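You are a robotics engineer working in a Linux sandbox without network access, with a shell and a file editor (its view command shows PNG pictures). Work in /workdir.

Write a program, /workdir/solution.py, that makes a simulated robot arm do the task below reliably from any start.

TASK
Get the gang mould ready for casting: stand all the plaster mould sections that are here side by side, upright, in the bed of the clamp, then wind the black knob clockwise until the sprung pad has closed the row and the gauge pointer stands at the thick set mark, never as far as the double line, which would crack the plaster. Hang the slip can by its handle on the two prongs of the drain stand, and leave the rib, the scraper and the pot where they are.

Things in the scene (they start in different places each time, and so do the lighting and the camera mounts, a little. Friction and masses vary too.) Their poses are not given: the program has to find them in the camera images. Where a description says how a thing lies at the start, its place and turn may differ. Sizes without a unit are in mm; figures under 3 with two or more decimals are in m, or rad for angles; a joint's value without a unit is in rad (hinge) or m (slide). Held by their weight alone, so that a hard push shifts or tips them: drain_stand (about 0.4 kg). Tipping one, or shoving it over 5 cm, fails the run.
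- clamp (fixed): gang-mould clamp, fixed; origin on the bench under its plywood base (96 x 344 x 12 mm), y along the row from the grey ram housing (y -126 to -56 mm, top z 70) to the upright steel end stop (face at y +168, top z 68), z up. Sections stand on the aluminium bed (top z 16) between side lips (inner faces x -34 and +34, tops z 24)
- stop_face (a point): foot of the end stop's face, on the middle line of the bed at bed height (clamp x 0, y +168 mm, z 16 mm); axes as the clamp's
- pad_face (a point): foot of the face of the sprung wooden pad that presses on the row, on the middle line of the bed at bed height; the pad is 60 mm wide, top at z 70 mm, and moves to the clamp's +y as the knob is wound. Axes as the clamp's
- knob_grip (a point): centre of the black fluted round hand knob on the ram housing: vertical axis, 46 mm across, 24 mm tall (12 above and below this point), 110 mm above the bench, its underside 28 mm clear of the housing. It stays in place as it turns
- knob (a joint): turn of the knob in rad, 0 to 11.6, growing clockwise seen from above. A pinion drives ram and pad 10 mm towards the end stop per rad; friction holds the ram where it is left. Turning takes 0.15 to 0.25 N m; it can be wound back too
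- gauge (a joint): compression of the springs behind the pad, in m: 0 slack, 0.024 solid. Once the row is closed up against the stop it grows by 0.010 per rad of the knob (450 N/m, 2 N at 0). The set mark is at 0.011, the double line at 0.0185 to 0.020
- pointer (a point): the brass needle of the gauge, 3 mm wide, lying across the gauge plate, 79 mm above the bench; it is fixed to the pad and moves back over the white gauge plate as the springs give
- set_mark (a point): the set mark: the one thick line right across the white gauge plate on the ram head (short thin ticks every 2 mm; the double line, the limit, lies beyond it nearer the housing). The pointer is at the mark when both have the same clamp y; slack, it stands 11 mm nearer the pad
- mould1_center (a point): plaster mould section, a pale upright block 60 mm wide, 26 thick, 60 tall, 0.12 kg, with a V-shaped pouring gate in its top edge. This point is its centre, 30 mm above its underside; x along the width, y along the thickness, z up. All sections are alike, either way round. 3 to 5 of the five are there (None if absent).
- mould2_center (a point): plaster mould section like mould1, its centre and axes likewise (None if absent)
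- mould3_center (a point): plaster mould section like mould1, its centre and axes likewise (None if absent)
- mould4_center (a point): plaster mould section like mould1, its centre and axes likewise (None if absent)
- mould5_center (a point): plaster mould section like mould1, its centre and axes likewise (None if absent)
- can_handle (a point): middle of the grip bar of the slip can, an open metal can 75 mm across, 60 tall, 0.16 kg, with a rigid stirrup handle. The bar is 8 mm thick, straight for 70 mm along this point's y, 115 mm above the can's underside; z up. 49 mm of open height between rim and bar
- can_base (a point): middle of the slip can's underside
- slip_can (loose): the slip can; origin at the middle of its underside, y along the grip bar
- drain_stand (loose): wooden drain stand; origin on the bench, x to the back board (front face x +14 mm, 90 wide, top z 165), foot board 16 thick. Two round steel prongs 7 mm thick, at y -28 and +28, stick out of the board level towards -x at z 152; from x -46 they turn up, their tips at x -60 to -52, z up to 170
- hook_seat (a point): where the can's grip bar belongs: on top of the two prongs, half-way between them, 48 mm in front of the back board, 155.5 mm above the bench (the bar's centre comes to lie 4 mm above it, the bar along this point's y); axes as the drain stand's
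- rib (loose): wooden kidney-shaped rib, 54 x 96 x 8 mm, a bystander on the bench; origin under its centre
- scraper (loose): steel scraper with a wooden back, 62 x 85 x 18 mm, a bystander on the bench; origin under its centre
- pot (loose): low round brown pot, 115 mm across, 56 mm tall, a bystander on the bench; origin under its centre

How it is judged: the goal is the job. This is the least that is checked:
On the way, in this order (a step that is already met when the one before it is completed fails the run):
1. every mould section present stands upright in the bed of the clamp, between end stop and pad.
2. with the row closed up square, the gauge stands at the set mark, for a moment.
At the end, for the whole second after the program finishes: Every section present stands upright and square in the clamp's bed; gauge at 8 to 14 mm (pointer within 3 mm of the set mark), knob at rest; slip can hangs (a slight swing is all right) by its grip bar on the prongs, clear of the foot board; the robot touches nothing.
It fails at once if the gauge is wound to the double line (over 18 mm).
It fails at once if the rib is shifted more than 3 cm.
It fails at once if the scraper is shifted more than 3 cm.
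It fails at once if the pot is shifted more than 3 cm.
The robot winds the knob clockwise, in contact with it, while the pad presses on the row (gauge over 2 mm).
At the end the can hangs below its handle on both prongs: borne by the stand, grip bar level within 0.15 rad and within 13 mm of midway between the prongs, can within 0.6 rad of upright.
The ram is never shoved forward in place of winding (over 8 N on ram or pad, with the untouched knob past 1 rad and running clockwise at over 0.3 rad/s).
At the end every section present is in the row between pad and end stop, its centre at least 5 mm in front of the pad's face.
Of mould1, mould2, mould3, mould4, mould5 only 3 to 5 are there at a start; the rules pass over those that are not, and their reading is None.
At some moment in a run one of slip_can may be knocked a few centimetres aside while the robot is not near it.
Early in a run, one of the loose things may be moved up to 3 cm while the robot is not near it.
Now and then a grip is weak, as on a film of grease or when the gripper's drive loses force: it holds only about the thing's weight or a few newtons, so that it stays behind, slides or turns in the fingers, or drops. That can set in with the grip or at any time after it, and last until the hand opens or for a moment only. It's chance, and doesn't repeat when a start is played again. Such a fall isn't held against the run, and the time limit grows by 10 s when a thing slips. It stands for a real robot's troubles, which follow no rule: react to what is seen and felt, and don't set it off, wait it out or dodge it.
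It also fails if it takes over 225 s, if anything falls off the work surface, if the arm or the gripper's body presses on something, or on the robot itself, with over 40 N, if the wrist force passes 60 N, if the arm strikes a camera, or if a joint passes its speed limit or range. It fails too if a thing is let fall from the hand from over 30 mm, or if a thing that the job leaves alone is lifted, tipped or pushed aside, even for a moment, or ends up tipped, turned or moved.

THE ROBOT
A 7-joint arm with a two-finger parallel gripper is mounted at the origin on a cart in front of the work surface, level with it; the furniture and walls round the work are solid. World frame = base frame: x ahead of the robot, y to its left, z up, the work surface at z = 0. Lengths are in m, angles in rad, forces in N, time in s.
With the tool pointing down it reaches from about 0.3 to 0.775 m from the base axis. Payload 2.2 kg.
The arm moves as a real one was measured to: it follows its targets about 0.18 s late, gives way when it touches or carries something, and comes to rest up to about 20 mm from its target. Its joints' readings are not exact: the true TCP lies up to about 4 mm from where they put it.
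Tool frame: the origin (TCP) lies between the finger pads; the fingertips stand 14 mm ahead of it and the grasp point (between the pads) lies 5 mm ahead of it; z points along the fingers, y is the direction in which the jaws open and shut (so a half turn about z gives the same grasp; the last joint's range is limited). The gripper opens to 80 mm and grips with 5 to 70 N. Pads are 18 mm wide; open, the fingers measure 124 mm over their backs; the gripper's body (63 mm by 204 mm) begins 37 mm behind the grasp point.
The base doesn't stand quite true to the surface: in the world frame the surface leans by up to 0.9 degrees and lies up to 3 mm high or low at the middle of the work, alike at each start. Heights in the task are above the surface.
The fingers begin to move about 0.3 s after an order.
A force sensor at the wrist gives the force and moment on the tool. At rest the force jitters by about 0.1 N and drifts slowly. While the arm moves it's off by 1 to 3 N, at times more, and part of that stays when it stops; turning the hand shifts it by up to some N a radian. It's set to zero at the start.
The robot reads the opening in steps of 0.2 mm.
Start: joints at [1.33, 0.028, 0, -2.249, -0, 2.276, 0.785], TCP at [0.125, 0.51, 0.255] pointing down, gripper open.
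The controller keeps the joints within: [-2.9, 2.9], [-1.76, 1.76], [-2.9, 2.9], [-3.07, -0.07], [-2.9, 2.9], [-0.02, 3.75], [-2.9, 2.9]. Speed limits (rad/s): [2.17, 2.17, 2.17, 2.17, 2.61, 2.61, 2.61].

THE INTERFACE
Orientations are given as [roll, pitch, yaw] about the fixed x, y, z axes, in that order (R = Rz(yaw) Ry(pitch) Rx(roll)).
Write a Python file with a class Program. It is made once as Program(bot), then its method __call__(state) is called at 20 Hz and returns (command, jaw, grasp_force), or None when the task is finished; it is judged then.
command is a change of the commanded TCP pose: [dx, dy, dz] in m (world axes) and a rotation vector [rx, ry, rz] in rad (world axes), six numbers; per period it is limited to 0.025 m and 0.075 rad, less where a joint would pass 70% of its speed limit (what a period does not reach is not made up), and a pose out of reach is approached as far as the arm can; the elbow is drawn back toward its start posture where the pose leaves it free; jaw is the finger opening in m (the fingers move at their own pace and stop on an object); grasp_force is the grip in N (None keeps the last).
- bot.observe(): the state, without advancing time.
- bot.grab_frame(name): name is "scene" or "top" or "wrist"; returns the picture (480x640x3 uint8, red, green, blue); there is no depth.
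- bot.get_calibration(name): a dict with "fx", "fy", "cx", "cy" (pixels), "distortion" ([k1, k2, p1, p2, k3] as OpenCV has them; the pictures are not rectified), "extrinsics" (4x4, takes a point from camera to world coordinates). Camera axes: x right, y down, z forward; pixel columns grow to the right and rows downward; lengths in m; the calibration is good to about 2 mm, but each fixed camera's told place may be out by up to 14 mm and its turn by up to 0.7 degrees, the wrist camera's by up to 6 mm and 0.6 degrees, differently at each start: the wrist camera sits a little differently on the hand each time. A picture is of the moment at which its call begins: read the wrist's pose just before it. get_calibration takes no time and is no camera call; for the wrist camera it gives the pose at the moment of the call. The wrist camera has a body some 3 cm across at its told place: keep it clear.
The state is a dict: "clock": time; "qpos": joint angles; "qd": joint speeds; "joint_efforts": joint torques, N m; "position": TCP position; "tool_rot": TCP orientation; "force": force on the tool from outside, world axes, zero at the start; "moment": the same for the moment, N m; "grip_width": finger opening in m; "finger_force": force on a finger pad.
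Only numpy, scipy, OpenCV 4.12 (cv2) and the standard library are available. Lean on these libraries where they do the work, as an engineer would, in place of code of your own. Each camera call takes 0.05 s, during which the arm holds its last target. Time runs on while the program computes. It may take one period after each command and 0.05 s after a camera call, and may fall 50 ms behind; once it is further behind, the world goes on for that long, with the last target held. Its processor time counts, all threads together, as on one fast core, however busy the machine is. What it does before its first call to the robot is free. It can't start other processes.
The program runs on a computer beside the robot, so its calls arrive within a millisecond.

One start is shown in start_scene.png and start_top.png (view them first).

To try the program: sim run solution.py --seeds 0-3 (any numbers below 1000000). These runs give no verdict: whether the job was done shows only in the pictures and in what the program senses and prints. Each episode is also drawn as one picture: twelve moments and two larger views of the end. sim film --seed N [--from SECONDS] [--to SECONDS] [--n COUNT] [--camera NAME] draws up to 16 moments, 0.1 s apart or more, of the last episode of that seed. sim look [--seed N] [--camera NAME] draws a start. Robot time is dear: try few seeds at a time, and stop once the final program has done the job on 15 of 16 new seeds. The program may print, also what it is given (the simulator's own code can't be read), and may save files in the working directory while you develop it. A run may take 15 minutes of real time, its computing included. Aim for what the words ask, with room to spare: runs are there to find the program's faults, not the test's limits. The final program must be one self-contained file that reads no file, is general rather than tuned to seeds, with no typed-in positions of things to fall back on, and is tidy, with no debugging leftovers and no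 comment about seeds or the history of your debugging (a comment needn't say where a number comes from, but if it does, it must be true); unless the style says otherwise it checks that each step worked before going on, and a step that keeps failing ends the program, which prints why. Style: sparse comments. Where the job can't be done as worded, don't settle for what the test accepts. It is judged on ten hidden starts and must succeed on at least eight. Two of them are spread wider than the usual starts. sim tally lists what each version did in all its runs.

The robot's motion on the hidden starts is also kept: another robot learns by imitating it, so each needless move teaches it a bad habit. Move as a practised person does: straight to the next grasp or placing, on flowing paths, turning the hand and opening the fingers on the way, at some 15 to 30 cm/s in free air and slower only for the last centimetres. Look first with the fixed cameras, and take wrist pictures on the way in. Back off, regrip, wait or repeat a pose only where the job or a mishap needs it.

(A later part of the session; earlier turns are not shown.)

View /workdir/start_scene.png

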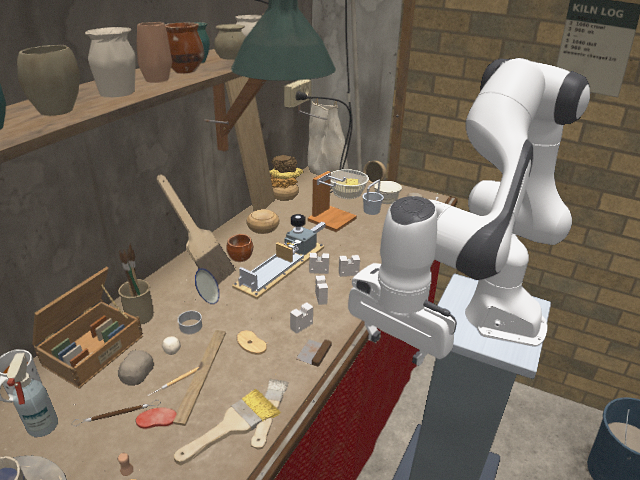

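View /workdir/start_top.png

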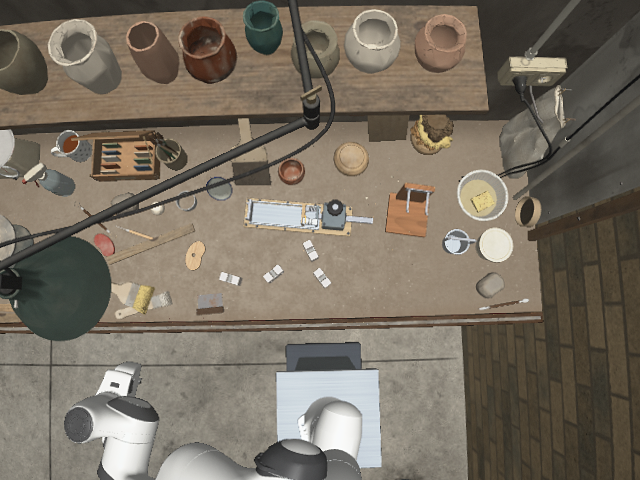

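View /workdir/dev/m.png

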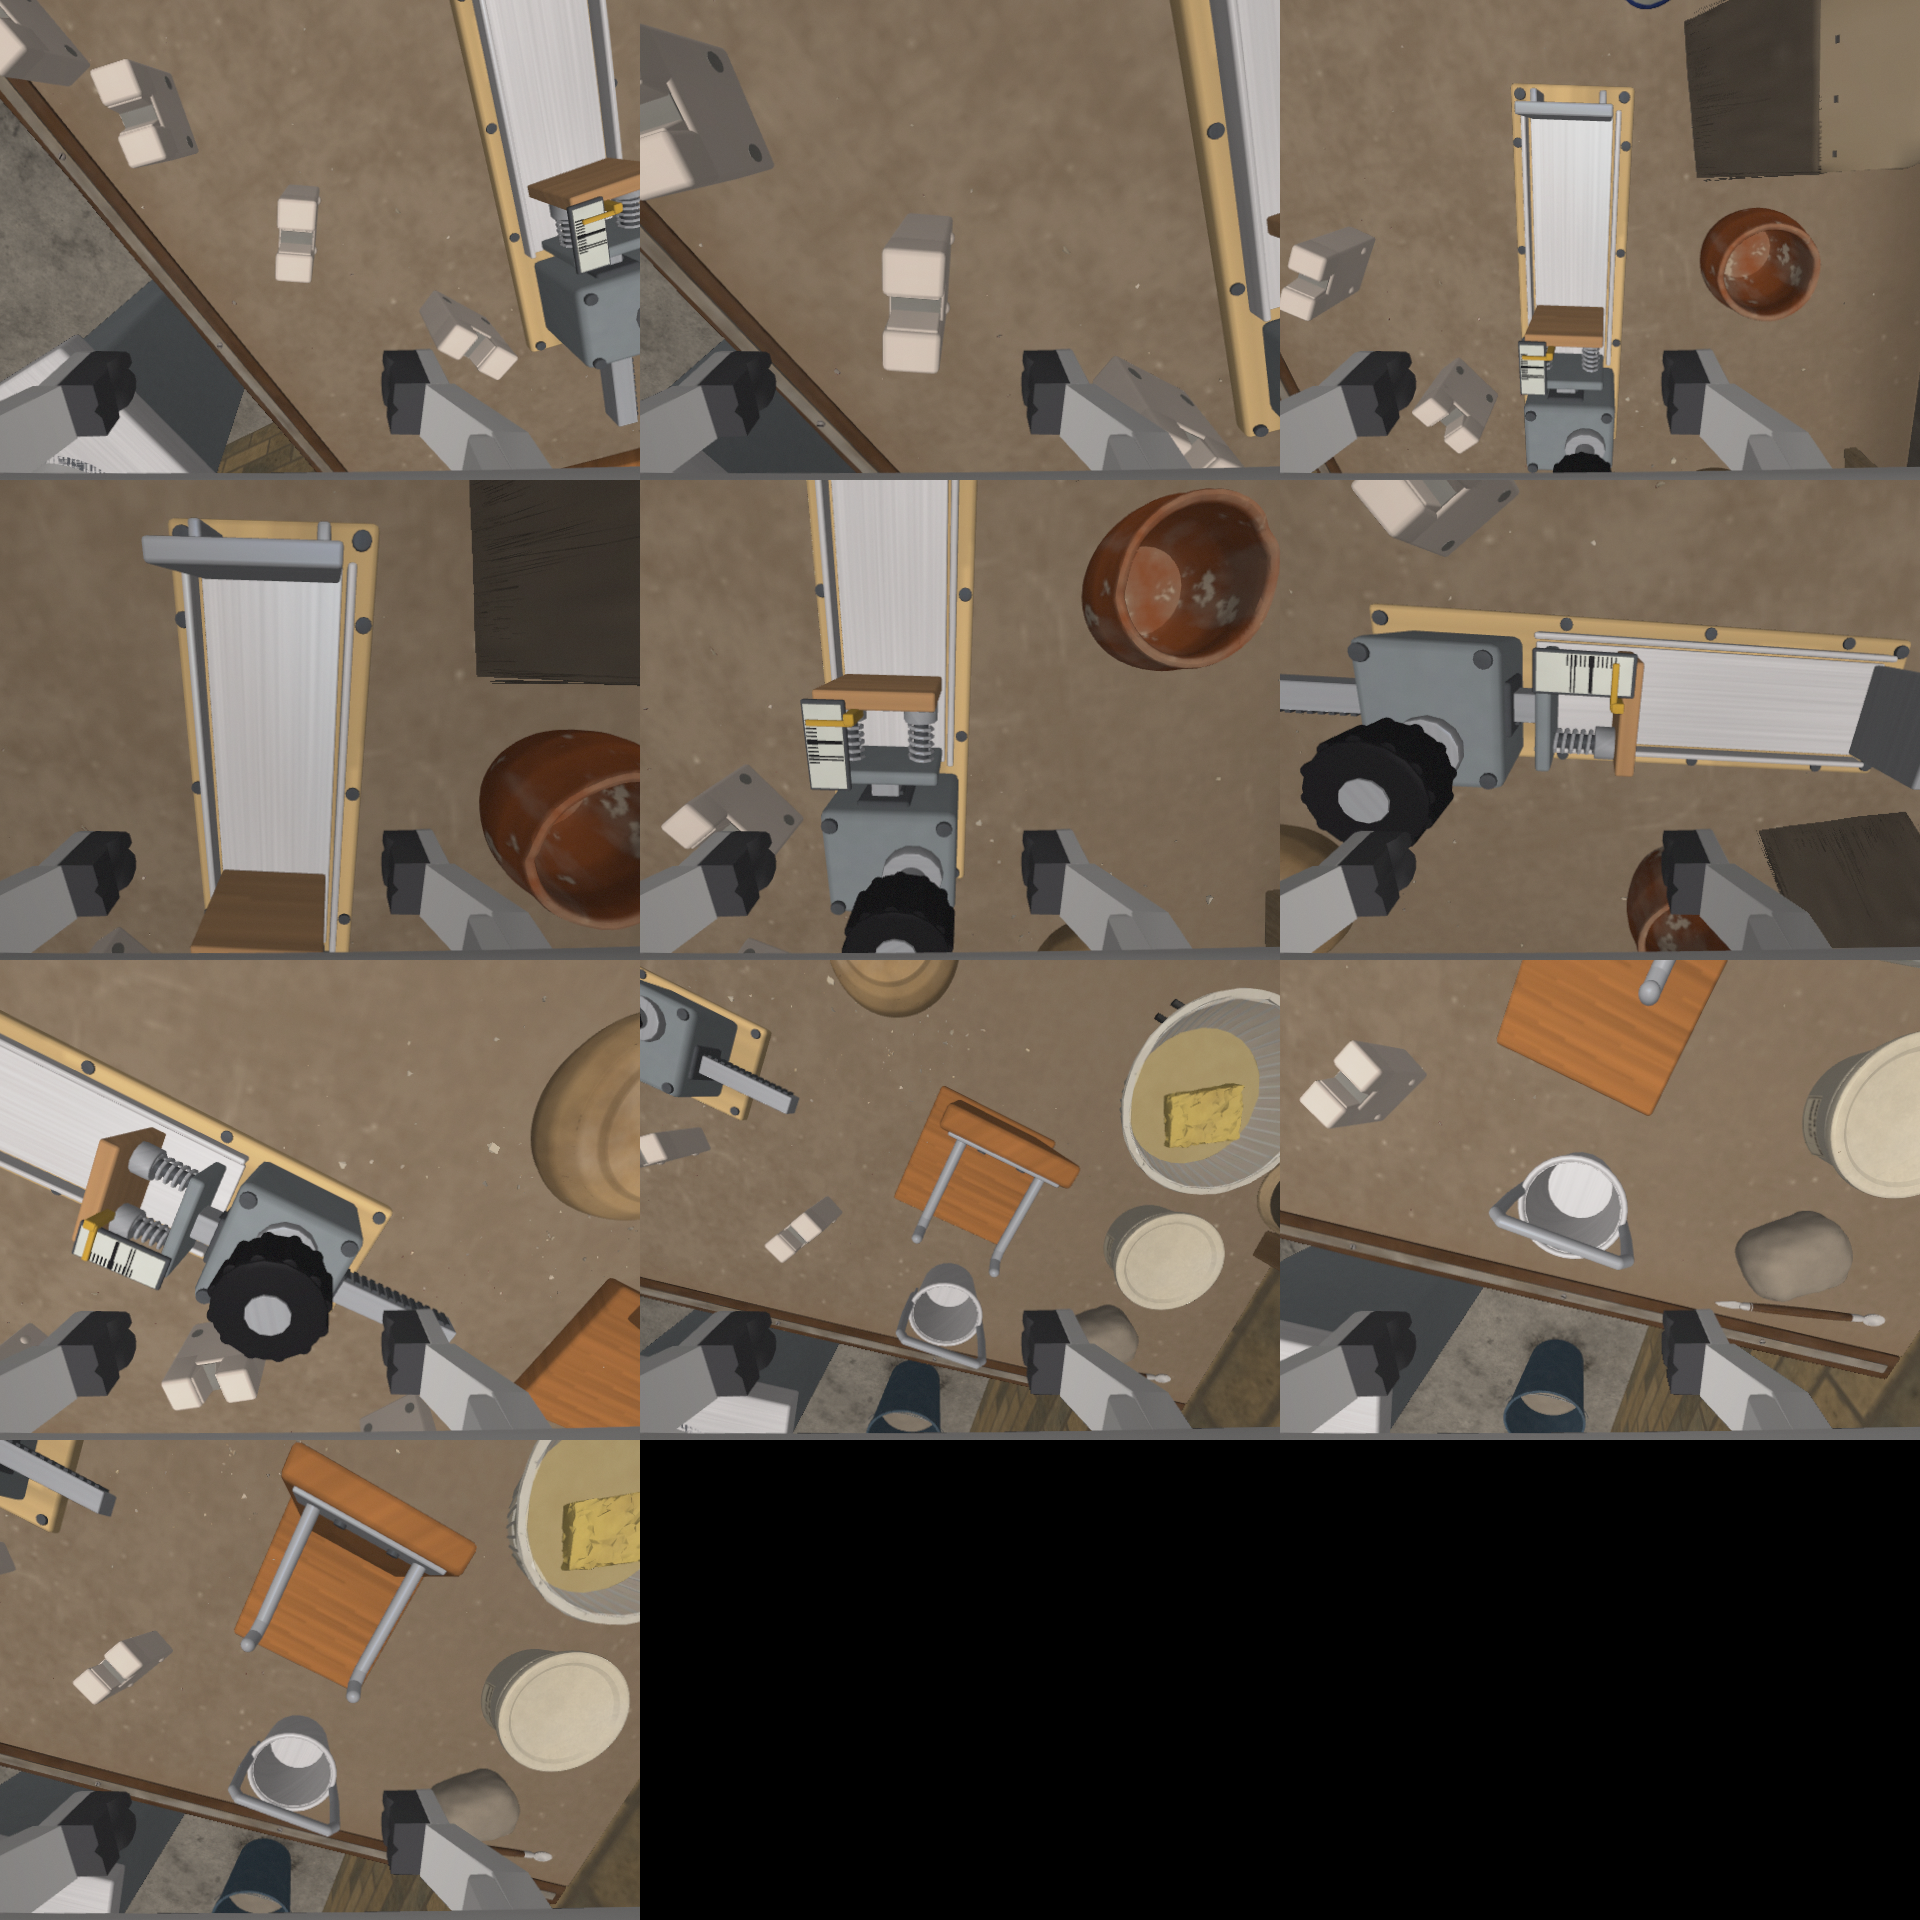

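View /workdir/dev/w5.png

View /workdir/dev/w0.png

View /workdir/dev/w9.png

View /workdir/pics/film_25_0.png

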